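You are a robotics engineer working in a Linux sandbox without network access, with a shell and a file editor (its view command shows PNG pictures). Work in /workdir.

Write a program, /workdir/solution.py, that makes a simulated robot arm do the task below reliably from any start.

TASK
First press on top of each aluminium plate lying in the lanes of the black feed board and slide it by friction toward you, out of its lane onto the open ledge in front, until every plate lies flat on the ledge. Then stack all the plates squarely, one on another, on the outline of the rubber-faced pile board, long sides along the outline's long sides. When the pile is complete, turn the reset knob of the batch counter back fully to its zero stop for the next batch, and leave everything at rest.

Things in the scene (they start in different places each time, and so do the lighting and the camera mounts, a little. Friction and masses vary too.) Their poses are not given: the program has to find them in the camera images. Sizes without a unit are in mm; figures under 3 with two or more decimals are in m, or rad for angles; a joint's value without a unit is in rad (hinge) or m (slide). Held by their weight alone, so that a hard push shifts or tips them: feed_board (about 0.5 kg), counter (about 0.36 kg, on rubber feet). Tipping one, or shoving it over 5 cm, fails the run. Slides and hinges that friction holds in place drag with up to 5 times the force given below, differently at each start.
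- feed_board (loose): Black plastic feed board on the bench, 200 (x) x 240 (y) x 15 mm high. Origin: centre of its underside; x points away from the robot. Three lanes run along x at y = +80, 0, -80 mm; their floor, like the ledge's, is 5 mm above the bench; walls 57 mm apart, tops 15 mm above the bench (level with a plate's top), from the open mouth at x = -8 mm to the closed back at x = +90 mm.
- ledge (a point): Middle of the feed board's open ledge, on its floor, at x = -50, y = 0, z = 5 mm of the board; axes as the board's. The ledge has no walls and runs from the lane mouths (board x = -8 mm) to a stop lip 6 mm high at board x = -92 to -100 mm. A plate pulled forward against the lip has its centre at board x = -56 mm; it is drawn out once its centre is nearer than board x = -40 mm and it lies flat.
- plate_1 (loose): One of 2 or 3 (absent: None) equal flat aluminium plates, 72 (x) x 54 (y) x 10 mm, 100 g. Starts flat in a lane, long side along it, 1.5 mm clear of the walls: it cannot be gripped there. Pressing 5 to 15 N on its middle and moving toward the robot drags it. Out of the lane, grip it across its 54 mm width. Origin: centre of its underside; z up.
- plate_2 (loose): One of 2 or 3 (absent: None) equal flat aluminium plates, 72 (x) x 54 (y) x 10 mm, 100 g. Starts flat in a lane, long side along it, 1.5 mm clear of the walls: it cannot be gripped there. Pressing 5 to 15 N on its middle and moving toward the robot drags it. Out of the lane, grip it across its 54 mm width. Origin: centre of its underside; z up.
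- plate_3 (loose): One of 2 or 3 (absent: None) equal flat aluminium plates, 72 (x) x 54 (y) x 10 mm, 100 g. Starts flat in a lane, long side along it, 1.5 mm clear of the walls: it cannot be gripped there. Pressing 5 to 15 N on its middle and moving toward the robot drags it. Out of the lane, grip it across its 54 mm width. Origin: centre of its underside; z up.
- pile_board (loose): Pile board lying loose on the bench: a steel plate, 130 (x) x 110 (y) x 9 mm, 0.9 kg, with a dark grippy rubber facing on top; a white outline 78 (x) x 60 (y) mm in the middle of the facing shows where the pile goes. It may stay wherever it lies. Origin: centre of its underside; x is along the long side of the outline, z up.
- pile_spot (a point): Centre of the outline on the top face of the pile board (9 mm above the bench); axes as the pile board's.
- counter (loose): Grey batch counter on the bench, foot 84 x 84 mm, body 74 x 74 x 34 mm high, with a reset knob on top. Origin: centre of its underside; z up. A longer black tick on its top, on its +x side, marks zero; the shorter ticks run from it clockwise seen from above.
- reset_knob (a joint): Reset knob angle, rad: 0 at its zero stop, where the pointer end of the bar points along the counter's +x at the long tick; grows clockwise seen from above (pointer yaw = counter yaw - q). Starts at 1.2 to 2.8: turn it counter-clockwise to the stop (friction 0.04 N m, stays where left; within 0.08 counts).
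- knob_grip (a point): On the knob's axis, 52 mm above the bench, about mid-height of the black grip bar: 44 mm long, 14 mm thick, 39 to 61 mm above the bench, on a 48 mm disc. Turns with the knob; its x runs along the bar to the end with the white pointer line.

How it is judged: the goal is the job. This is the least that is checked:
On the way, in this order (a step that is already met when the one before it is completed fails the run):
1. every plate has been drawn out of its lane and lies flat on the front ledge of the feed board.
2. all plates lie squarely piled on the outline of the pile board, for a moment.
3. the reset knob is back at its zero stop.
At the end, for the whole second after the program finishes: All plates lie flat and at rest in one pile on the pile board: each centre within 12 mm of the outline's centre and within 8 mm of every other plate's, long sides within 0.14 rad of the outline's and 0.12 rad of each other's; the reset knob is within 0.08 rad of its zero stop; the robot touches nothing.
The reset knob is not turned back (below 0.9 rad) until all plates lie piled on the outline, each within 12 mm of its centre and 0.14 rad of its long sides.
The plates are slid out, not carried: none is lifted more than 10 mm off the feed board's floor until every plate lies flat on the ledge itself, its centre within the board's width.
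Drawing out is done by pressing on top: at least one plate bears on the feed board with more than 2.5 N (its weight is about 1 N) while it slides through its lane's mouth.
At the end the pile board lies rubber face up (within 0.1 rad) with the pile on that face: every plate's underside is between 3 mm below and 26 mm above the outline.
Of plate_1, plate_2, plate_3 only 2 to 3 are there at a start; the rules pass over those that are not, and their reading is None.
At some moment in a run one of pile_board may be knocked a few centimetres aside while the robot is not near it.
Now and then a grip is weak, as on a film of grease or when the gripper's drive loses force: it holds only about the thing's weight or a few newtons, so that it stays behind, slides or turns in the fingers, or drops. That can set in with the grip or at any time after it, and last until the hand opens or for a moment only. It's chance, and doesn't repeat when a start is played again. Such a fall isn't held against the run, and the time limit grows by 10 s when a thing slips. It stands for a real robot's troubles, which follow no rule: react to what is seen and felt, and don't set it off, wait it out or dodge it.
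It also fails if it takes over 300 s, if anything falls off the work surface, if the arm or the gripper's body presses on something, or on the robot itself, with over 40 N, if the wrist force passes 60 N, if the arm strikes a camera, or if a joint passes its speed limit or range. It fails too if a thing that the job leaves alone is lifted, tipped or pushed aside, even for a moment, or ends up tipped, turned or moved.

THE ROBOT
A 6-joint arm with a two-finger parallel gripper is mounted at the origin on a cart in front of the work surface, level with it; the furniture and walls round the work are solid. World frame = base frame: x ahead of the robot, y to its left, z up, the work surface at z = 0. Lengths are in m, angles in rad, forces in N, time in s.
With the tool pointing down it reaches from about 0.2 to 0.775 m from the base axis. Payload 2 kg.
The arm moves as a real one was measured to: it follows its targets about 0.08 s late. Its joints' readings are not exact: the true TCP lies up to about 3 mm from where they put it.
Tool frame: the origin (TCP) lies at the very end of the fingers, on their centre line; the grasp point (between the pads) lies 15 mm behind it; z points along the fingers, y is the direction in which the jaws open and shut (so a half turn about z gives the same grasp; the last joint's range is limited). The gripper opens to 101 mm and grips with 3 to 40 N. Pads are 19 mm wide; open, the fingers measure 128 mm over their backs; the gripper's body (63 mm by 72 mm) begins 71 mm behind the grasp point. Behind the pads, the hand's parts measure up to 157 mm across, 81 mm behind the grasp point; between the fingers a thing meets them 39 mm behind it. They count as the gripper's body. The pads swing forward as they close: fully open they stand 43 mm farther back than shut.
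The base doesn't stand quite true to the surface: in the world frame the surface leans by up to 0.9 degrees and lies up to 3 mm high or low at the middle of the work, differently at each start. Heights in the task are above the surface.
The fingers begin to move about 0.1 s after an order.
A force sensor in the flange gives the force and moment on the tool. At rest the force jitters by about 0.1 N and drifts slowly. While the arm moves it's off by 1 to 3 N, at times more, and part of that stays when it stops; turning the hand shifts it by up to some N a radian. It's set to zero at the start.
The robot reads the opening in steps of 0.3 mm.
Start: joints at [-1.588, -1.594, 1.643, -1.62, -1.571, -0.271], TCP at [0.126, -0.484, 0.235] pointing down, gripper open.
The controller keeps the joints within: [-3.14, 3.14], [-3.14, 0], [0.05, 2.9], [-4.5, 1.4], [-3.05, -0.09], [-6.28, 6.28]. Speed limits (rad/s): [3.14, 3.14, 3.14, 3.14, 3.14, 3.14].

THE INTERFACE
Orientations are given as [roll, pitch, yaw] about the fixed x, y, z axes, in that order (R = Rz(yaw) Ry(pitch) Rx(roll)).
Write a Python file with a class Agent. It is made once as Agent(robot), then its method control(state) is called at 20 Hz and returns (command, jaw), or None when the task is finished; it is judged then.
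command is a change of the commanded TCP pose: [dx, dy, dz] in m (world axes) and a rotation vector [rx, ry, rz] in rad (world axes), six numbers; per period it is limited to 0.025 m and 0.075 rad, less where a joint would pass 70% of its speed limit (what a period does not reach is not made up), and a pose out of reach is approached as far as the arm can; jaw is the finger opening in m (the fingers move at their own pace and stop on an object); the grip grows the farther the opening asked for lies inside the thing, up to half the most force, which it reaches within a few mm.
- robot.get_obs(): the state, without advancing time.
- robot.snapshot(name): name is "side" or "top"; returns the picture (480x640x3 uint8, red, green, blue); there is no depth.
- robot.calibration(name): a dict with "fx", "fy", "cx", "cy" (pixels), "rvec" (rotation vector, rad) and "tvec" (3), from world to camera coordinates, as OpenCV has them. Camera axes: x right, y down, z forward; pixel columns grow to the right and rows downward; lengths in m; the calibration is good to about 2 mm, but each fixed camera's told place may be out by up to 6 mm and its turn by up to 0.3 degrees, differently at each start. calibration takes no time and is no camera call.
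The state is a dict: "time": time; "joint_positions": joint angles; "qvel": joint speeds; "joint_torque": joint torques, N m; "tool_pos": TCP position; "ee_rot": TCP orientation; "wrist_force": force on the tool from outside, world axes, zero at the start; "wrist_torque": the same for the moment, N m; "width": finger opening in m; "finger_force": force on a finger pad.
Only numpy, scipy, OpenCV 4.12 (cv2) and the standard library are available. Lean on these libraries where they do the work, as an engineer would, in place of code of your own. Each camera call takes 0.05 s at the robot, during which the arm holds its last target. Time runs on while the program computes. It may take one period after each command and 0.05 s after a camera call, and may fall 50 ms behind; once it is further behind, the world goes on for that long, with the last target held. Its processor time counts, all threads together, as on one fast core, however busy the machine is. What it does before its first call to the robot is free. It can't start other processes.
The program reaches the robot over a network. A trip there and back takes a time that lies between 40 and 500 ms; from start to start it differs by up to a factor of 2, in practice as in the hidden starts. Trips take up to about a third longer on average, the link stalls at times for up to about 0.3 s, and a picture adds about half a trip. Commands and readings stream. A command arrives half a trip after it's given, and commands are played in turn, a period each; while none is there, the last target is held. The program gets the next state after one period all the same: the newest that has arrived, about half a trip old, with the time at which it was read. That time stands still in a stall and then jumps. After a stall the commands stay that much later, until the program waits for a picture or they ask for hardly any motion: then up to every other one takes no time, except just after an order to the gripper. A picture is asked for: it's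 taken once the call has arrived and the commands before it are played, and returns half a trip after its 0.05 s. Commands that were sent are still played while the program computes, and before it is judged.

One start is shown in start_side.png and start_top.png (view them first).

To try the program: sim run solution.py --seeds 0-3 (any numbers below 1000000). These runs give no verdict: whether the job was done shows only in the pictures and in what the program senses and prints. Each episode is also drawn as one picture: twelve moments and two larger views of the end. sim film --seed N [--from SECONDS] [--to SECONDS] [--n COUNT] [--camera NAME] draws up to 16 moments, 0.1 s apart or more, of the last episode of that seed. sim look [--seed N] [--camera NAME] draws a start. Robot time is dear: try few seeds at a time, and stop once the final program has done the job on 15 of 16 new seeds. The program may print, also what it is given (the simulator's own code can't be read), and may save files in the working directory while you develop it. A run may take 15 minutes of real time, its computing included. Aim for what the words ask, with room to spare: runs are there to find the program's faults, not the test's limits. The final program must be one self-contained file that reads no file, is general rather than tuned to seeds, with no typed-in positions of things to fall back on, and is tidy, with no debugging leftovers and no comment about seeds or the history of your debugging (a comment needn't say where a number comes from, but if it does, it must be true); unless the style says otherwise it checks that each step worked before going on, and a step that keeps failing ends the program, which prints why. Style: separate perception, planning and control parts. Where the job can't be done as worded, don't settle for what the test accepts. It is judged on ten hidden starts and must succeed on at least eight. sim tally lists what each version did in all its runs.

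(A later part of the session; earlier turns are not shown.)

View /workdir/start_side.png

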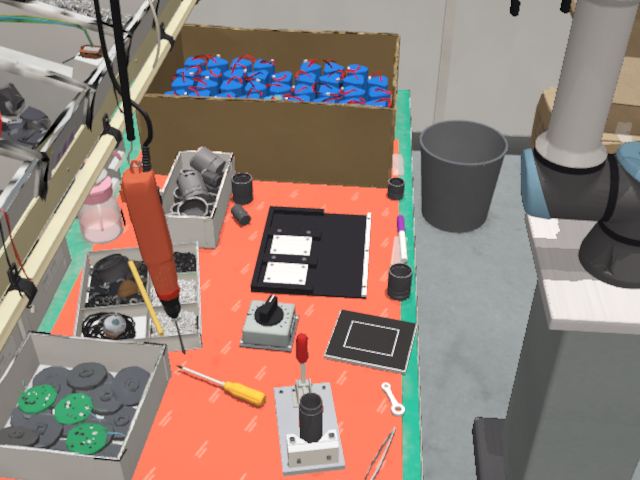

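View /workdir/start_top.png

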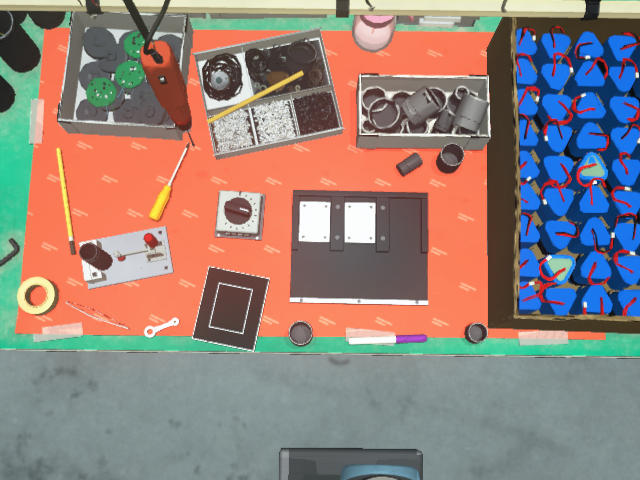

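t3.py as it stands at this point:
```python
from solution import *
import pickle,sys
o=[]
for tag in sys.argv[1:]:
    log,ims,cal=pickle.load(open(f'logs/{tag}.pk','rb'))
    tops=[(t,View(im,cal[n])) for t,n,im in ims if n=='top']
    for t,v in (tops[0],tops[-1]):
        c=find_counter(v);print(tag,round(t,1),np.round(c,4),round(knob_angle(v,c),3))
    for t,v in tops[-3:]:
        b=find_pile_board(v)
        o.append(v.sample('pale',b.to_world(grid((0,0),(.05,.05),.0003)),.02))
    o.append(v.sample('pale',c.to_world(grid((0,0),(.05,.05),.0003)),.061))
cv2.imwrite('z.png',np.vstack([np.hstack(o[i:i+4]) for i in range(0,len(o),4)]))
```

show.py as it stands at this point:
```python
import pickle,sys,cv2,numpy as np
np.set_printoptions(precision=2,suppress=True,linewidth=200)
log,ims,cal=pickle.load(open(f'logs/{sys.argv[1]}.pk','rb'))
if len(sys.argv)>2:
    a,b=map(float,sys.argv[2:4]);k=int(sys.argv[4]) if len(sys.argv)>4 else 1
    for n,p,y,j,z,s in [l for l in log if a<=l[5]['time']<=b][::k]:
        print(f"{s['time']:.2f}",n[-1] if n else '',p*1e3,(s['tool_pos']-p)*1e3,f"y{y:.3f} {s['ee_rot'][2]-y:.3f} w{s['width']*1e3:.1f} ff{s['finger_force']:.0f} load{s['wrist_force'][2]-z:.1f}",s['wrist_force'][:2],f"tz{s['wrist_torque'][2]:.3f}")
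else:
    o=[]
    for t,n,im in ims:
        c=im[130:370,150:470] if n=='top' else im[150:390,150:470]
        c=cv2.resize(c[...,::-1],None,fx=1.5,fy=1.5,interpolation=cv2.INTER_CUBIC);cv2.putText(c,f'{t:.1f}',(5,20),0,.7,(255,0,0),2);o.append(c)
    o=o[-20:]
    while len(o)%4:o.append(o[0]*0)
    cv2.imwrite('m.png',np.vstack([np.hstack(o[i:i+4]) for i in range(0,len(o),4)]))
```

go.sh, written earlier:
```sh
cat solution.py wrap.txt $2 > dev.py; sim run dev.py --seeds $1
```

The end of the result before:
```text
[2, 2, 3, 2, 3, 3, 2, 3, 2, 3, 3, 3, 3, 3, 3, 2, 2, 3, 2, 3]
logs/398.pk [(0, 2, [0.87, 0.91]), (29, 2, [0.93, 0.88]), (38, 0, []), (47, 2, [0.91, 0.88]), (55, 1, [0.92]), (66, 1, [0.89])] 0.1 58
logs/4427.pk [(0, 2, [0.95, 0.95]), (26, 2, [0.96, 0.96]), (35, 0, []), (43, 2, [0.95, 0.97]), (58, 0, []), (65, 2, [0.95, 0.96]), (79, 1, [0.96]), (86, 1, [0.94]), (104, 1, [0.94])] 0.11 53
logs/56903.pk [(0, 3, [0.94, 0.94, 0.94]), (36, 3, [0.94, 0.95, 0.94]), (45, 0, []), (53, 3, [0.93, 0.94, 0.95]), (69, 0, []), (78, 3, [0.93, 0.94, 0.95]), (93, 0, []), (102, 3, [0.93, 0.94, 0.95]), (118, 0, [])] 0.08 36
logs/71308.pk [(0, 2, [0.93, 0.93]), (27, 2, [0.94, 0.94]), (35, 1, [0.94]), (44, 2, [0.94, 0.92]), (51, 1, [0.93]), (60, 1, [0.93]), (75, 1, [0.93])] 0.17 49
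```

```bash
cd /workdir; time sh go.sh 2-5
```

```text
seed 2: ran (102.18 s, 2.48 s of it while the program computed)
  peaks (forces smoothed over 0.04 s; joint_speed as a share of its limit): {'wrist_N': 22.51, 'joint_speed': 0.52}
  printed:
    [9.4] fingertips off the plate's middle by [6.6 1.4]
    [12.2] fingertips off the plate's middle by [ 0.1 -0.4]
    [20.6] fingertips off the plate's middle by [0.5 0.7]
    [28.9] fingertips off the plate's middle by [0.9 0.4]
    [36.0] plates on the feed board at [[-48.6, -80.3], [-48.9, 80.0], [-48.8, -0.1]]
    [36.0] pile of 0: []
    [44.9] pile of 0: []
    [52.9] pile of 1: [(1.1, 1.5, 0.001)]
    [60.9] pile of 1: [(1.0, 1.5, 0.001)]
    [69.2] pile of 2: [(1.1, -0.0, -0.002)]
    [77.1] pile of 2: [(1.1, -0.0, -0.003)]
    [85.7] pile of 3: [(1.2, 0.2, -0.001)]
    [85.7] knob seen at 1.958
    [97.7] the knob's stop was felt
    [99.9] pile of 3: [(1.2, 0.2, -0.001)]
    [99.9] knob seen at 0.004
    [99.9] done
    [100.8] log 56903 offsets [[-6.2, -1.5], [-6.4, -1.0], [-6.4, -2.0], [-6.9, -2.1], [-6.3, -3.3], [-6.3, -3.2], [-6.3, -3.4]] levels [-0.9, -1.0, -1.6, -0.2, -0.8, 0.8, 0.1]
seed 3: ran (86.1 s, 2.34 s of it while the program computed)
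  peaks (forces smoothed over 0.04 s; joint_speed as a share of its limit): {'wrist_N': 14.95, 'joint_speed': 0.51}
  printed:
    [10.5] fingertips off the plate's middle by [ 2.4 -4. ]
    [19.4] fingertips off the plate's middle by [-0.1  0.7]
    [26.1] plates on the feed board at [[-49.2, -0.6], [-49.1, -80.5]]
    [26.1] pile of 0: []
    [35.1] pile of 0: []
    [44.4] pile of 1: [(-0.8, 0.4, -0.004)]
    [53.1] pile of 1: [(-0.8, 0.3, -0.004)]
    [67.8] pile of 2: [(-0.5, 0.0, 0.009)]
    [67.8] knob seen at 1.987
    [81.4] the knob's stop was felt
    [83.6] pile of 2: [(-0.5, 0.0, 0.009)]
    [83.6] knob seen at 0.014
    [83.6] done
    [84.6] log 398 offsets [[-2.0, 3.9], [-1.5, 3.1], [-1.6, 3.0], [-1.6, 3.0]] levels [-1.0, -2.9, -0.8, -2.7]
seed 4: ran (117.2 s, 1.88 s of it while the program computed)
  peaks (forces smoothed over 0.04 s; joint_speed as a share of its limit): {'wrist_N': 22.15, 'joint_speed': 0.51}
  printed:
    [7.8] fingertips off the plate's middle by [-5.   2.8]
    [10.2] fingertips off the plate's middle by [0.1 0.6]
    [18.7] fingertips off the plate's middle by [0.6 0.2]
    [27.1] fingertips off the plate's middle by [0.8 0.2]
    [33.8] plates on the feed board at [[-48.4, 0.3], [-48.5, 80.4], [-48.1, -80.0]]
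    [33.8] pile of 0: []
    [42.2] the plate did not come along
    [44.1] pile of 0: []
    [57.7] pile of 0: []
    [65.7] pile of 1: [(-0.6, -1.7, 0.001)]
    [73.9] pile of 1: [(-0.6, -1.8, 0.001)]
    [82.5] pile of 2: [(-0.5, -0.1, -0.004)]
    [90.4] pile of 2: [(-0.5, -0.1, -0.003)]
    [99.3] pile of 3: [(-0.2, -0.1, 0.001)]
    [99.3] knob seen at 1.987
    [112.9] the knob's stop was felt
    [115.1] pile of 3: [(-0.2, -0.1, 0.002)]
    [115.1] knob seen at 0.014
    [115.1] done
    [115.8] log 23259 offsets [[5.4, -2.9], [5.3, -3.5], [5.1, -3.5], [4.8, -3.6], [4.6, -1.8], [4.7, -1.9], [4.7, -1.8]] levels [4.4, 4.3, 4.6, 4.0, 4.3, 3.8, 4.1]
seed 5: ran (107.15 s, 2.33 s of it while the program computed)
  peaks (forces smoothed over 0.04 s; joint_speed as a share of its limit): {'wrist_N': 17.09, 'joint_speed': 0.53}
  printed:
    [11.2] fingertips off the plate's middle by [-0.6  2.1]
    [20.2] fingertips off the plate's middle by [0.8 0.1]
    [29.0] fingertips off the plate's middle by [0.8 0.2]
    [35.8] plates on the feed board at [[-48.9, 80.2], [-48.6, 0.2], [-48.4, -80.2]]
    [35.8] pile of 0: []
    [46.4] pile of 0: []
    [54.0] pile of 1: [(0.5, -2.5, -0.001)]
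    [63.6] pile of 1: [(0.5, -2.5, -0.001)]
    [71.5] pile of 2: [(1.0, -0.1, 0.002)]
    [80.7] pile of 2: [(1.0, -0.1, 0.001)]
    [88.9] pile of 3: [(1.2, -0.1, -0.0)]
    [88.9] knob seen at 1.583
    [102.1] the knob's stop was felt
    [104.8] pile of 3: [(1.2, -0.0, 0.0)]
    [104.8] knob seen at 0.029
    [104.8] done
    [105.6] log 1135 offsets [[1.1, -2.3], [0.7, -2.4], [0.4, -2.6], [0.7, -0.7], [0.7, -0.8], [0.7, -0.8]] levels [-1.4, -1.8, -0.4, -0.8, 0.7, 0.3]
seed 2 drawn, picture: /workdir/pics/film_32_2.png
seed 3 drawn, picture: /workdir/pics/film_32_3.png
seed 4 drawn, picture: /workdir/pics/film_32_4.png
seed 5 drawn, picture: /workdir/pics/film_32_5.png
4 run

real	4m32.330s
user	0m0.082s
sys	0m0.026s
```

View /workdir/pics/film_32_4.png

```bash
cd /workdir; python3 t3.py 398 23259 1135 56903; python3 show.py 23259 40 43 3; echo;python3 show.py 23259 105 113.5 4; echo; python3 show.py 398 53 66 8
```

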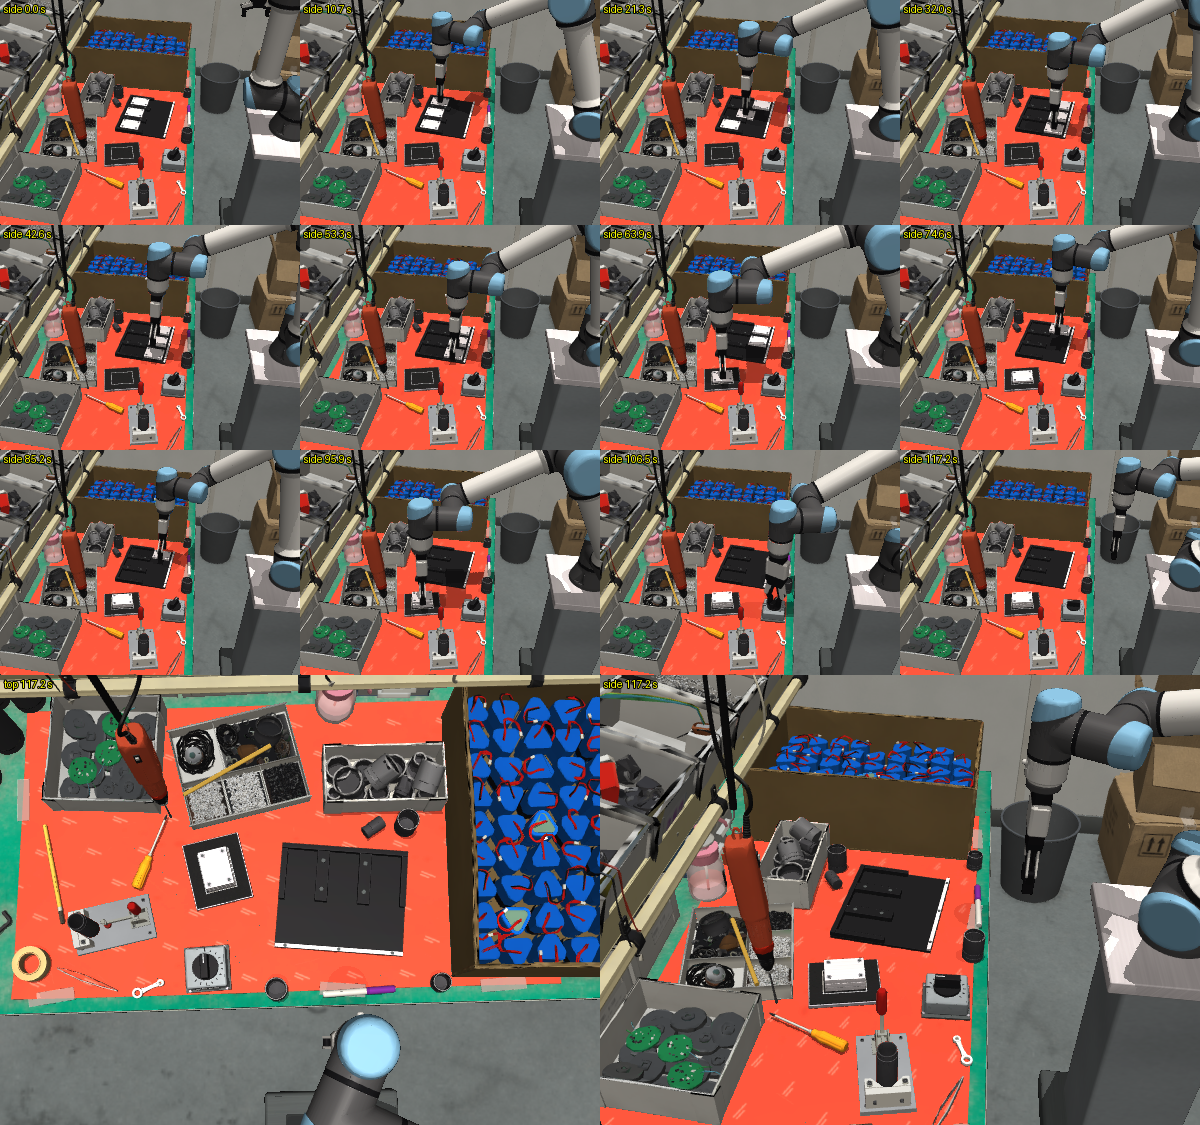

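```text
398 0.0 [0.4639 0.2319 0.0529] 1.995
398 83.6 [0.4619 0.2317 0.1154] 0.028
23259 0.0 [ 0.4423  0.2513 -0.0073] 1.988
23259 115.1 [0.4441 0.2521 0.0543] 0.015
1135 0.0 [0.6403 0.2264 0.2164] 1.596
1135 104.8 [0.6425 0.226  0.2342] 0.031
56903 0.0 [0.4593 0.2345 0.2475] 1.96
56903 99.9 [0.4605 0.2356 0.3242] 0.004
40.04 feel_down [531.38  78.3   -3.32] [-0.   0.   0.9] y-0.114 0.000 w67.0 ff0 load0.1 [ 3.15 -0.77] tz0.038
40.19 feel_down [531.38  78.3   -3.83] [-0.01  0.    0.9 ] y-0.114 0.000 w67.0 ff0 load-0.2 [ 3.15 -0.93] tz0.019
40.33 feel_down [531.38  78.3   -3.91] [-0.01  0.    0.52] y-0.114 0.000 w67.0 ff0 load0.2 [ 3.38 -1.2 ] tz0.026
40.49 glide [531.38  78.3   -2.97] [-0.01  0.   -0.75] y-0.114 0.000 w67.0 ff0 load-0.3 [ 3.45 -1.6 ] tz0.034
40.64 glide [531.38  78.3    2.12] [-0.02  0.   -6.02] y-0.114 0.000 w67.0 ff0 load0.2 [ 3.37 -1.32] tz0.032
40.79 set_jaw [531.38  78.3    2.12] [-0.14  0.   -3.68] y-0.114 -0.000 w67.0 ff0 load-0.6 [ 3.1  -1.42] tz0.021
40.94 set_jaw [531.38  78.3    2.12] [ 0.11 -0.   -0.04] y-0.114 0.000 w66.5 ff0 load-0.6 [ 3.81 -0.87] tz0.035
41.07 set_jaw [531.38  78.3    2.12] [ 0.16 -0.02  0.2 ] y-0.114 0.000 w53.4 ff20 load4.2 [ 3.48 -1.32] tz0.026
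41.23 set_jaw [531.38  78.3    2.12] [ 0.22 -0.01  0.25] y-0.114 0.000 w53.4 ff20 load1.3 [ 3.88 -1.26] tz0.039
41.39 glide [531.38  78.3    7.14] [ 0.06 -0.   -4.96] y-0.114 0.000 w53.7 ff5 load-0.5 [ 3.8  -1.15] tz0.052
41.54 glide [531.38  78.3   27.65] [ -0.05   0.   -25.37] y-0.114 -0.000 w53.7 ff5 load-1.5 [ 3.77 -1.01] tz0.037
41.69 glide [531.38  78.3   52.4 ] [ -0.35   0.02 -41.42] y-0.114 -0.000 w53.1 ff1 load-1.5 [ 2.61 -1.09] tz0.029
41.82 glide [531.38  78.3   68.66] [ -0.11   0.   -39.66] y-0.114 -0.000 w48.6 ff0 load-1.2 [3.32 0.22] tz0.032
41.99 wait [531.38  78.3   70.  ] [  0.18  -0.01 -13.18] y-0.114 0.000 w48.6 ff0 load0.8 [ 2.87 -0.51] tz0.021
42.12 wait [531.38  78.3   70.  ] [ 0.33 -0.02 -1.17] y-0.114 0.000 w48.6 ff0 load0.4 [ 3.55 -1.54] tz0.031
42.28 set_jaw [531.38  78.3   70.  ] [ 0.06 -0.    0.08] y-0.114 0.000 w48.6 ff0 load-0.5 [ 3.8  -1.36] tz0.030
42.44 set_jaw [531.38  78.3   70.  ] [-0.01  0.    0.01] y-0.114 0.000 w48.6 ff0 load-0.6 [ 3.64 -1.26] tz0.029
42.58 set_jaw [531.38  78.3   70.  ] [-0.01  0.   -0.  ] y-0.114 0.000 w59.9 ff0 load-0.3 [ 3.66 -1.49] tz0.030
42.73 glide [531.38  78.3   73.97] [-0.01  0.   -3.96] y-0.114 0.000 w67.0 ff0 load-0.3 [ 3.8  -1.21] tz0.050
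42.89 glide [531.38  78.3   86.03] [ -0.09   0.01 -15.92] y-0.114 0.000 w67.0 ff0 load-0.8 [ 3.9  -1.17] tz0.028

105.00 feel_down [447.04 248.92  40.27] [-0.03  0.    0.9 ] y-1.994 0.000 w36.1 ff0 load0.1 [-0.11  1.87] tz0.005
105.22 glide [447.04 248.92  40.77] [ 0.02  0.02 -0.2 ] y-1.994 0.000 w36.1 ff2 load4.9 [-1.45  1.72] tz0.009
105.68 settle [447.04 248.92  46.39] [ 0.04  0.02 -5.84] y-1.994 0.000 w36.1 ff3 load5.4 [-1.98  0.88] tz0.025
105.88 wait [447.04 248.92  46.39] [ 0.08  0.04 -0.36] y-1.994 0.000 w36.1 ff0 load-0.2 [-0.43  1.91] tz0.016
106.08 wait [447.04 248.92  46.39] [-0.02  0.    0.02] y-1.994 0.000 w36.1 ff0 load0.1 [-0.41  1.75] tz0.011
106.28 set_jaw [447.04 248.92  46.39] [-0.03  0.    0.01] y-1.994 0.000 w36.1 ff0 load-0.1 [-0.02  1.59] tz0.005
106.48 set_jaw [447.04 248.92  46.39] [-0.03  0.    0.  ] y-1.994 0.000 w22.4 ff0 load0.1 [-0.53  1.76] tz0.012
106.67 set_jaw [447.04 248.92  46.39] [-0.07  0.07  0.16] y-1.994 -0.000 w13.3 ff17 load3.9 [-2.5   1.33] tz-0.102
106.88 wait [447.04 248.92  46.39] [-0.07  0.07  0.16] y-1.994 -0.000 w13.3 ff17 load4.1 [-2.73  1.34] tz-0.108
107.07 wait [447.04 248.92  46.39] [-0.07  0.07  0.16] y-1.994 -0.000 w13.3 ff17 load4.0 [-2.52  1.51] tz-0.115
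107.26 wait [447.04 248.92  45.92] [-0.07  0.07  0.64] y-1.994 -0.000 w13.3 ff17 load4.0 [-2.4   1.44] tz-0.108
107.48 wait [447.04 248.92  45.92] [-0.    0.09  0.51] y-1.994 -0.000 w13.3 ff18 load11.6 [-5.64  0.68] tz-0.103
107.67 wait [447.04 248.92  45.75] [0.   0.1  0.67] y-1.994 0.000 w13.3 ff18 load11.5 [-5.81  0.25] tz-0.123
107.87 wait [447.04 248.92  45.75] [0.03 0.1  0.64] y-1.994 0.000 w13.3 ff18 load13.7 [-6.75  0.16] tz-0.109
108.08 turn_to_stop [447.04 248.92  45.74] [0.03 0.1  0.64] y-1.982 -0.012 w13.3 ff18 load14.2 [-7.03  0.03] tz-0.107
108.26 turn_to_stop [447.04 248.92  45.72] [0.03 0.11 0.66] y-1.910 -0.082 w13.3 ff18 load14.2 [-6.96  0.02] tz-0.136
108.48 turn_to_stop [447.04 248.92  45.7 ] [0.01 0.12 0.67] y-1.774 -0.165 w13.3 ff18 load15.4 [-7.38  0.1 ] tz-0.132
108.55 turn_to_stop [447.04 248.92  45.7 ] [-0.    0.13  0.67] y-1.658 -0.250 w13.3 ff18 load16.0 [-7.62  0.66] tz-0.138
108.88 turn_to_stop [447.04 248.92  45.71] [-0.08  0.15  0.66] y-1.538 -0.233 w13.3 ff19 load16.3 [-8.78  0.09] tz-0.142
109.08 turn_to_stop [447.04 248.92  45.72] [-0.13  0.16  0.64] y-1.411 -0.250 w13.3 ff19 load16.7 [-9.6  -1.03] tz-0.148
109.28 turn_to_stop [447.04 248.92  45.73] [-0.21  0.16  0.63] y-1.271 -0.250 w13.3 ff19 load17.5 [-9.94 -1.13] tz-0.144
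109.47 turn_to_stop [447.04 248.92  45.75] [-0.28  0.16  0.6 ] y-1.151 -0.250 w13.3 ff19 load18.1 [-10.5   -0.71] tz-0.132
109.68 turn_to_stop [447.04 248.92  45.79] [-0.36  0.15  0.56] y-1.004 -0.250 w13.3 ff19 load18.5 [-11.4   -2.06] tz-0.133
109.88 turn_to_stop [447.04 248.92  45.78] [-0.18  0.16  0.59] y-0.881 -0.250 w13.3 ff19 load15.7 [-8.46 -1.65] tz-0.134
110.08 turn_to_stop [447.04 248.92  45.78] [-0.18  0.14  0.59] y-0.740 -0.249 w13.3 ff18 load16.1 [-6.9 -2. ] tz-0.138
110.28 turn_to_stop [447.04 248.92  45.78] [-0.17  0.11  0.6 ] y-0.620 -0.250 w13.3 ff18 load15.9 [-7.01 -2.12] tz-0.145
110.47 turn_to_stop [447.04 248.92  45.77] [-0.15  0.07  0.61] y-0.483 -0.250 w13.3 ff18 load15.3 [-6.69 -3.04] tz-0.139
110.67 turn_to_stop [447.04 248.92  45.76] [-0.13  0.04  0.62] y-0.358 -0.250 w13.3 ff18 load15.7 [-5.27 -3.3 ] tz-0.128
110.88 turn_to_stop [447.04 248.92  45.76] [-0.12 -0.01  0.6 ] y-0.237 -0.229 w13.3 ff18 load16.1 [-5.97 -3.56] tz-0.120
111.08 turn_to_stop [447.04 248.92  45.77] [-0.14 -0.07  0.59] y-0.173 -0.166 w13.3 ff18 load16.7 [-6.1  -4.32] tz-0.118
111.26 turn_to_stop [447.04 248.92  45.78] [-0.17 -0.12  0.58] y-0.123 -0.115 w13.3 ff18 load16.8 [-5.72 -5.11] tz-0.115
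111.47 turn_to_stop [447.04 248.92  45.78] [-0.16 -0.16  0.57] y-0.088 -0.080 w13.3 ff18 load16.7 [-6.08 -5.93] tz-0.105
111.68 turn_to_stop [447.04 248.92  45.79] [-0.17 -0.18  0.56] y-0.063 -0.055 w13.3 ff18 load16.8 [-6.19 -5.24] tz-0.113
111.88 turn_to_stop [447.04 248.92  45.77] [-0.02 -0.14  0.59] y-0.043 -0.040 w13.3 ff18 load14.9 [-4.4  -4.24] tz-0.097
111.94 turn_to_stop [447.04 248.92  45.75] [-0.02 -0.14  0.61] y-0.035 -0.040 w13.3 ff18 load14.8 [-3.98 -4.83] tz-0.107
112.28 turn_to_stop [447.04 248.92  45.74] [-0.03 -0.16  0.61] y-0.000 -0.040 w13.3 ff18 load14.7 [-4.1 -4.9] tz-0.096
112.47 turn_to_stop [447.04 248.92  45.73] [-0.02 -0.17  0.62] y0.023 -0.040 w13.3 ff18 load15.5 [-3.99 -4.74] tz-0.098
112.68 turn_to_stop [447.04 248.92  45.72] [-0.02 -0.18  0.63] y0.044 -0.040 w13.3 ff18 load15.7 [-3.7 -4.8] tz-0.105
112.88 set_jaw [447.04 248.92  45.7 ] [ 0.26 -0.04  0.68] y0.066 -0.033 w13.3 ff19 load11.2 [ 0.58 -2.75] tz-0.233
113.08 set_jaw [447.04 248.92  45.7 ] [0.47 0.08 0.69] y0.066 -0.012 w13.3 ff19 load9.4 [ 2.64 -1.27] tz-0.253
113.28 set_jaw [447.04 248.92  45.7 ] [0.01 0.01 0.11] y0.066 -0.000 w23.6 ff0 load-0.1 [ 3.78 -0.68] tz0.033
113.48 glide [447.04 248.92  55.27] [-0.03  0.   -9.56] y0.066 -0.000 w36.1 ff0 load0.3 [ 3.65 -0.76] tz0.035

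53.00 wait [ 488.53 -100.84   70.  ] [ 0.22 -0.09 -2.35] y0.033 0.000 w53.1 ff21 load-1.1 [-0.88 -0.03] tz0.004
53.87 glide [488.6  -72.99  70.  ] [ -0.16 -26.92  -0.09] y0.047 -0.013 w53.1 ff21 load-2.0 [-1.55 -0.46] tz-0.022
54.27 glide [489.67   5.85  70.  ] [ -0.99 -63.8   -0.1 ] y0.087 -0.033 w53.1 ff21 load-1.1 [-1.21 -0.89] tz0.005
54.67 glide [493.85 100.59  70.  ] [ -3.66 -75.2   -0.07] y0.138 -0.041 w53.1 ff21 load-1.3 [-0.89  0.27] tz-0.017
55.05 glide [533.92 181.87  70.  ] [-35.99 -66.32  -0.  ] y0.185 -0.039 w53.1 ff21 load-0.5 [-2.25 -0.61] tz-0.019
55.46 glide [572.07 227.64  70.  ] [-29.11 -34.19  -0.05] y0.214 -0.021 w53.1 ff21 load-0.9 [-1.87  0.18] tz-0.006
55.88 glide [575.8  231.82  46.37] [-0.98 -0.96 23.49] y0.217 -0.001 w53.1 ff21 load-1.4 [-0.95  0.43] tz0.008
56.26 settle [575.8  231.82  22.75] [-0.11 -0.01 13.48] y0.217 0.000 w53.1 ff21 load-1.5 [-0.57  0.17] tz0.006
56.66 wait [575.8  231.82  22.75] [-0.11 -0.02 -0.13] y0.217 -0.000 w53.1 ff21 load-0.6 [-1.2  -0.16] tz0.004
57.08 feel_down [575.8  231.82  21.19] [-0.09 -0.01  0.9 ] y0.217 0.000 w53.1 ff21 load0.2 [-1.45 -0.21] tz-0.008
57.48 feel_down [575.8  231.82  19.81] [-0.12 -0.02  0.9 ] y0.217 -0.000 w53.1 ff21 load0.1 [-1.2  -0.08] tz-0.008
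57.88 feel_down [575.8  231.82  18.6 ] [-0.11 -0.01  0.9 ] y0.217 0.000 w53.1 ff21 load0.3 [-1.16 -0.29] tz0.001
58.27 feel_down [575.8  231.82  17.28] [-0.1  -0.01  0.9 ] y0.217 0.000 w53.1 ff21 load0.4 [-1.76 -0.04] tz-0.003
58.67 feel_down [575.8  231.82  16.08] [-0.11 -0.02  0.73] y0.217 -0.000 w53.1 ff21 load-0.1 [-1.64 -0.1 ] tz-0.006
59.05 feel_down [575.8  231.82  14.75] [-0.12 -0.01  0.9 ] y0.217 0.000 w53.1 ff21 load-0.2 [-1.77  0.03] tz0.012
59.48 feel_down [575.8  231.82  13.67] [0.03 0.02 0.9 ] y0.217 0.000 w53.7 ff10 load2.1 [-1.75 -0.22] tz-0.009
59.88 feel_down [575.8  231.82  12.69] [0.07 0.02 0.9 ] y0.217 0.000 w53.7 ff10 load2.5 [-1.83 -0.08] tz-0.001
60.27 feel_down [575.8  231.82  11.65] [0.07 0.02 0.9 ] y0.217 0.000 w53.7 ff10 load1.9 [-1.59  0.23] tz-0.008
60.67 feel_down [575.8  231.82  10.64] [0.06 0.02 0.9 ] y0.217 0.000 w53.7 ff10 load1.9 [-1.22 -0.02] tz0.009
61.05 feel_down [575.8  231.82   9.71] [0.06 0.02 0.9 ] y0.217 0.000 w53.7 ff10 load2.7 [-1.62  0.08] tz-0.014
61.48 feel_down [575.8  231.82   8.7 ] [0.04 0.14 0.9 ] y0.217 0.000 w53.7 ff10 load2.5 [-1.72  0.93] tz-0.031
61.88 feel_down [575.8  231.82   7.77] [0.02 0.16 0.9 ] y0.217 0.000 w53.7 ff10 load2.2 [-1.78  1.15] tz-0.028
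62.27 feel_down [575.8  231.82   6.81] [0.03 0.16 0.9 ] y0.217 0.000 w53.7 ff10 load2.1 [-1.5   1.08] tz-0.033
62.67 feel_down [575.8  231.82   5.71] [0.02 0.17 0.9 ] y0.217 0.000 w53.7 ff10 load2.4 [-1.85  0.9 ] tz-0.037
63.08 feel_down [575.8  231.82   4.65] [0.01 0.17 0.9 ] y0.217 0.000 w53.7 ff10 load2.2 [-2.5   1.35] tz-0.048
63.47 feel_down [575.8  231.82   3.69] [0.02 0.17 0.9 ] y0.217 0.000 w53.7 ff10 load2.4 [-2.35  1.07] tz-0.029
63.88 feel_down [575.8  231.82   2.66] [0.02 0.16 0.9 ] y0.217 0.000 w53.7 ff10 load2.0 [-2.   1.4] tz-0.048
64.28 feel_down [575.8  231.82   1.57] [0.02 0.16 0.9 ] y0.217 0.000 w53.7 ff10 load2.1 [-1.76  0.91] tz-0.053
64.67 feel_down [575.8  231.82   0.56] [0.02 0.16 0.9 ] y0.217 0.000 w53.7 ff10 load2.3 [-1.92  0.84] tz-0.019
65.08 feel_down [575.8  231.82  -0.38] [0.06 0.15 0.9 ] y0.217 0.000 w54.0 ff10 load5.0 [-3.06  0.4 ] tz-0.016
65.47 set_jaw [575.8  231.82  -0.41] [0.42 0.18 0.73] y0.217 0.000 w55.1 ff0 load2.1 [-2.13 -0.1 ] tz0.005
65.88 glide [575.8  231.82  35.17] [ -0.11  -0.02 -35.37] y0.217 -0.000 w67.0 ff0 load1.0 [-1.33  0.44] tz-0.009
[ WARN:0@12.827] global loadsave.cpp:1063 imwrite_ Unsupported depth image for selected encoder is fallbacked to CV_8U.
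```

```bash
cd /workdir; cat > drop.txt <<'E'
_D={'n':0,'until':-1,'armed':True}
def inject(s,names,st,c):
    j=s.job
    if 'pick' in names and not _D['armed'] and j.piled>=_D['n']: _D['armed']=True
    if 'carry' in names and 'look_while_holding' not in names and _D['armed'] and _D['n']<3:
        k=int(abs(j.feed.y)*1e4)%3
        d=[(0.11,0.06,0.035),(0.15,0.085,0.05),(0.13,0.015,0.075)][k][_D['n']]
        if j.board.y-st['tool_pos'][1]<d+0.05*(d>0.02):
            _D['armed']=False;_D['n']+=1;_D['until']=st['time']+0.3;print('INJECT drop',d)
    if st['time']<_D['until']: return c[0],0.060
    return c
E
time sh go.sh 7-10 drop.txt
```

```text
seed 7: ran (170.78 s, 2.67 s of it while the program computed)
  peaks (forces smoothed over 0.04 s; joint_speed as a share of its limit): {'wrist_N': 33.18, 'joint_speed': 0.34}
  printed:
    [9.5] fingertips off the plate's middle by [4.6 3.5]
    [12.4] fingertips off the plate's middle by [-0.1  0.4]
    [20.9] fingertips off the plate's middle by [0.3 0.1]
    [29.7] fingertips off the plate's middle by [0.2 0.1]
    [36.3] plates on the feed board at [[-48.9, -0.2], [-48.8, -80.6], [-48.7, 79.9]]
    [36.3] pile of 0: []
    [45.7] pile of 0: []
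    [45.7] INJECT drop 0.11
    [47.0] the plate was lost on the way
    [48.8] pile of 0: []
    [64.3] pile of 0: []
    [72.1] pile of 1: [(0.5, -1.5, 0.01)]
    [80.8] pile of 1: [(0.5, -1.5, 0.01)]
    [82.3] INJECT drop 0.085
    [82.8] the plate was lost on the way
    [84.6] pile of 1: [(0.4, -1.9, 0.013)]
    [95.8] no room for the fingers beside the plate
    [97.7] pile of 1: [(0.4, -1.9, 0.013)]
    [109.0] no room for the fingers beside the plate
    [110.9] pile of 1: [(0.4, -1.8, 0.014)]
    [124.6] the plate did not come along
    [127.0] pile of 1: [(0.4, -1.7, 0.012)]
    [137.5] no room for the fingers beside the plate
    [139.5] pile of 1: [(0.4, -1.7, 0.012)]
    [153.2] the plate did not come along
    [155.6] pile of 1: [(0.3, -1.6, 0.009)]
    [168.0] no room for the fingers beside the plate
    [168.7] giving up: a plate cannot be gripped
    [169.3] log 79414 offsets [[-4.2, -3.6], [-4.1, -4.0], [-4.0, -4.0], [-3.8, -4.0], [-3.7, -2.6]] levels [1.5, 1.4, 0.4, 2.5, 1.4, 3.5, 2.4]
seed 8: ran (129.96 s, 2.42 s of it while the program computed)
  peaks (forces smoothed over 0.04 s; joint_speed as a share of its limit): {'wrist_N': 17.51, 'joint_speed': 0.34}
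  printed:
    [9.2] fingertips off the plate's middle by [ 1.  -0.5]
    [18.3] fingertips off the plate's middle by [-0.2  1.1]
    [24.7] plates on the feed board at [[-48.6, -80.5], [-48.9, -0.4]]
    [24.7] pile of 0: []
    [33.4] pile of 0: []
    [34.7] INJECT drop 0.11
    [40.3] the plate was not set down as it should be
    [42.8] pile of 0: []
    [55.2] no room for the fingers beside the plate
    [57.1] pile of 0: []
    [69.7] no room for the fingers beside the plate
    [71.5] pile of 0: []
    [84.0] no room for the fingers beside the plate
    [85.9] pile of 0: []
    [98.4] no room for the fingers beside the plate
    [100.3] pile of 0: []
    [112.7] no room for the fingers beside the plate
    [114.5] pile of 0: []
    [127.3] no room for the fingers beside the plate
    [128.1] giving up: a plate cannot be gripped
    [128.5] log 15090 offsets [[-0.6, 0.3], [-0.1, -0.8]] levels [1.0, 1.0, 0.9, 0.9]
seed 9: ran (233.38 s, 5.08 s of it while the program computed)
  peaks (forces smoothed over 0.04 s; joint_speed as a share of its limit): {'wrist_N': 17.3, 'joint_speed': 0.34}
  printed:
    [8.6] fingertips off the plate's middle by [7.5 3.9]
    [10.9] fingertips off the plate's middle by [ 0.1 -0.3]
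    [19.4] fingertips off the plate's middle by [0.3 0.6]
    [27.9] fingertips off the plate's middle by [0.5 0.3]
    [34.5] plates on the feed board at [[-48.5, -80.5], [-48.7, -0.3], [-48.8, 79.9]]
    [34.5] pile of 0: []
    [42.7] pile of 0: []
    [43.4] INJECT drop 0.11
    [44.3] the plate was lost on the way
    [45.8] pile of 0: []
    [58.0] no room for the fingers beside the plate
    [59.8] pile of 0: []
    [72.2] no room for the fingers beside the plate
    [74.1] pile of 0: []
    [85.5] no room for the fingers beside the plate
    [87.3] pile of 0: []
    [102.1] pile of 0: []
    [108.6] pile of 1: [(-11.9, -1.0, -0.01)]
    [124.9] pile of 0: []
    [133.0] pile of 1: [(-0.0, -1.0, -0.0)]
    [141.3] pile of 1: [(-0.0, -1.0, -0.0)]
    [142.6] INJECT drop 0.085
    [143.4] the plate was lost on the way
    [144.9] pile of 1: [(-0.1, -1.0, 0.002)]
    [156.6] no room for the fingers beside the plate
    [158.4] pile of 1: [(-0.1, -1.0, 0.001)]
    [170.4] no room for the fingers beside the plate
    [172.2] pile of 1: [(-0.1, -1.0, 0.001)]
    [183.6] no room for the fingers beside the plate
    [185.4] pile of 1: [(-0.1, -1.0, 0.0)]
    [200.8] pile of 1: [(-0.1, -1.0, 0.0)]
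    [207.6] pile of 2: [(-11.3, 0.0, -0.006)]
    [223.3] pile of 1: [(-0.1, -1.0, 0.001)]
    [231.2] giving up: the plates do not come to lie in a neat pile
    [231.9] log 59268 offsets [[-7.1, -4.1], [-7.2, -3.8], [-7.0, -4.6], [-7.1, -4.8], [-7.3, -3.5]] levels [0.9, 1.0, 1.4, 0.5, 1.0, 0.1, 0.6]
seed 10: ran (175.03 s, 3.88 s of it while the program computed)
  peaks (forces smoothed over 0.04 s; joint_speed as a share of its limit): {'wrist_N': 12.44, 'joint_speed': 0.34}
  printed:
    [9.4] fingertips off the plate's middle by [1.7 3.9]
    [18.2] fingertips off the plate's middle by [0.8 0.5]
    [26.5] fingertips off the plate's middle by [0.7 0.3]
    [33.5] plates on the feed board at [[-48.6, 80.1], [-48.5, -0.3], [-48.6, -80.3]]
    [33.5] pile of 0: []
    [42.3] pile of 0: []
    [43.2] INJECT drop 0.13
    [44.0] the plate was lost on the way
    [46.0] pile of 0: []
    [63.7] pile of 0: []
    [72.8] pile of 1: [(1.0, -0.5, 0.004)]
    [80.9] pile of 1: [(1.0, -0.5, 0.004)]
    [82.6] INJECT drop 0.085
    [87.8] the plate was not set down as it should be
    [90.6] pile of 1: [(0.9, -0.4, 0.002)]
    [102.1] the plate did not come along
    [104.7] pile of 1: [(0.9, -0.5, 0.004)]
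    [117.4] the plate did not come along
    [120.0] pile of 1: [(0.9, -0.6, 0.004)]
    [133.0] the plate did not come along
    [135.5] pile of 1: [(0.9, -0.5, 0.005)]
    [144.8] no room for the fingers beside the plate
    [146.9] pile of 1: [(0.9, -0.5, 0.004)]
    [160.4] the plate did not come along
    [163.0] pile of 1: [(0.9, -0.5, 0.004)]
    [172.4] no room for the fingers beside the plate
    [173.1] giving up: a plate cannot be gripped
    [173.6] log 24623 offsets [[-1.4, -4.0], [-1.8, -4.6], [-2.0, -4.8], [-1.9, -4.2]] levels [1.3, 1.8, 1.7, 2.1, 2.1, 2.5]
seed 7 drawn, picture: /workdir/pics/film_36_7.png
seed 8 drawn, picture: /workdir/pics/film_36_8.png
seed 9 drawn, picture: /workdir/pics/film_36_9.png
seed 10 drawn, picture: /workdir/pics/film_36_10.png
4 run

real	10m41.461s
user	0m0.085s
sys	0m0.027s
```

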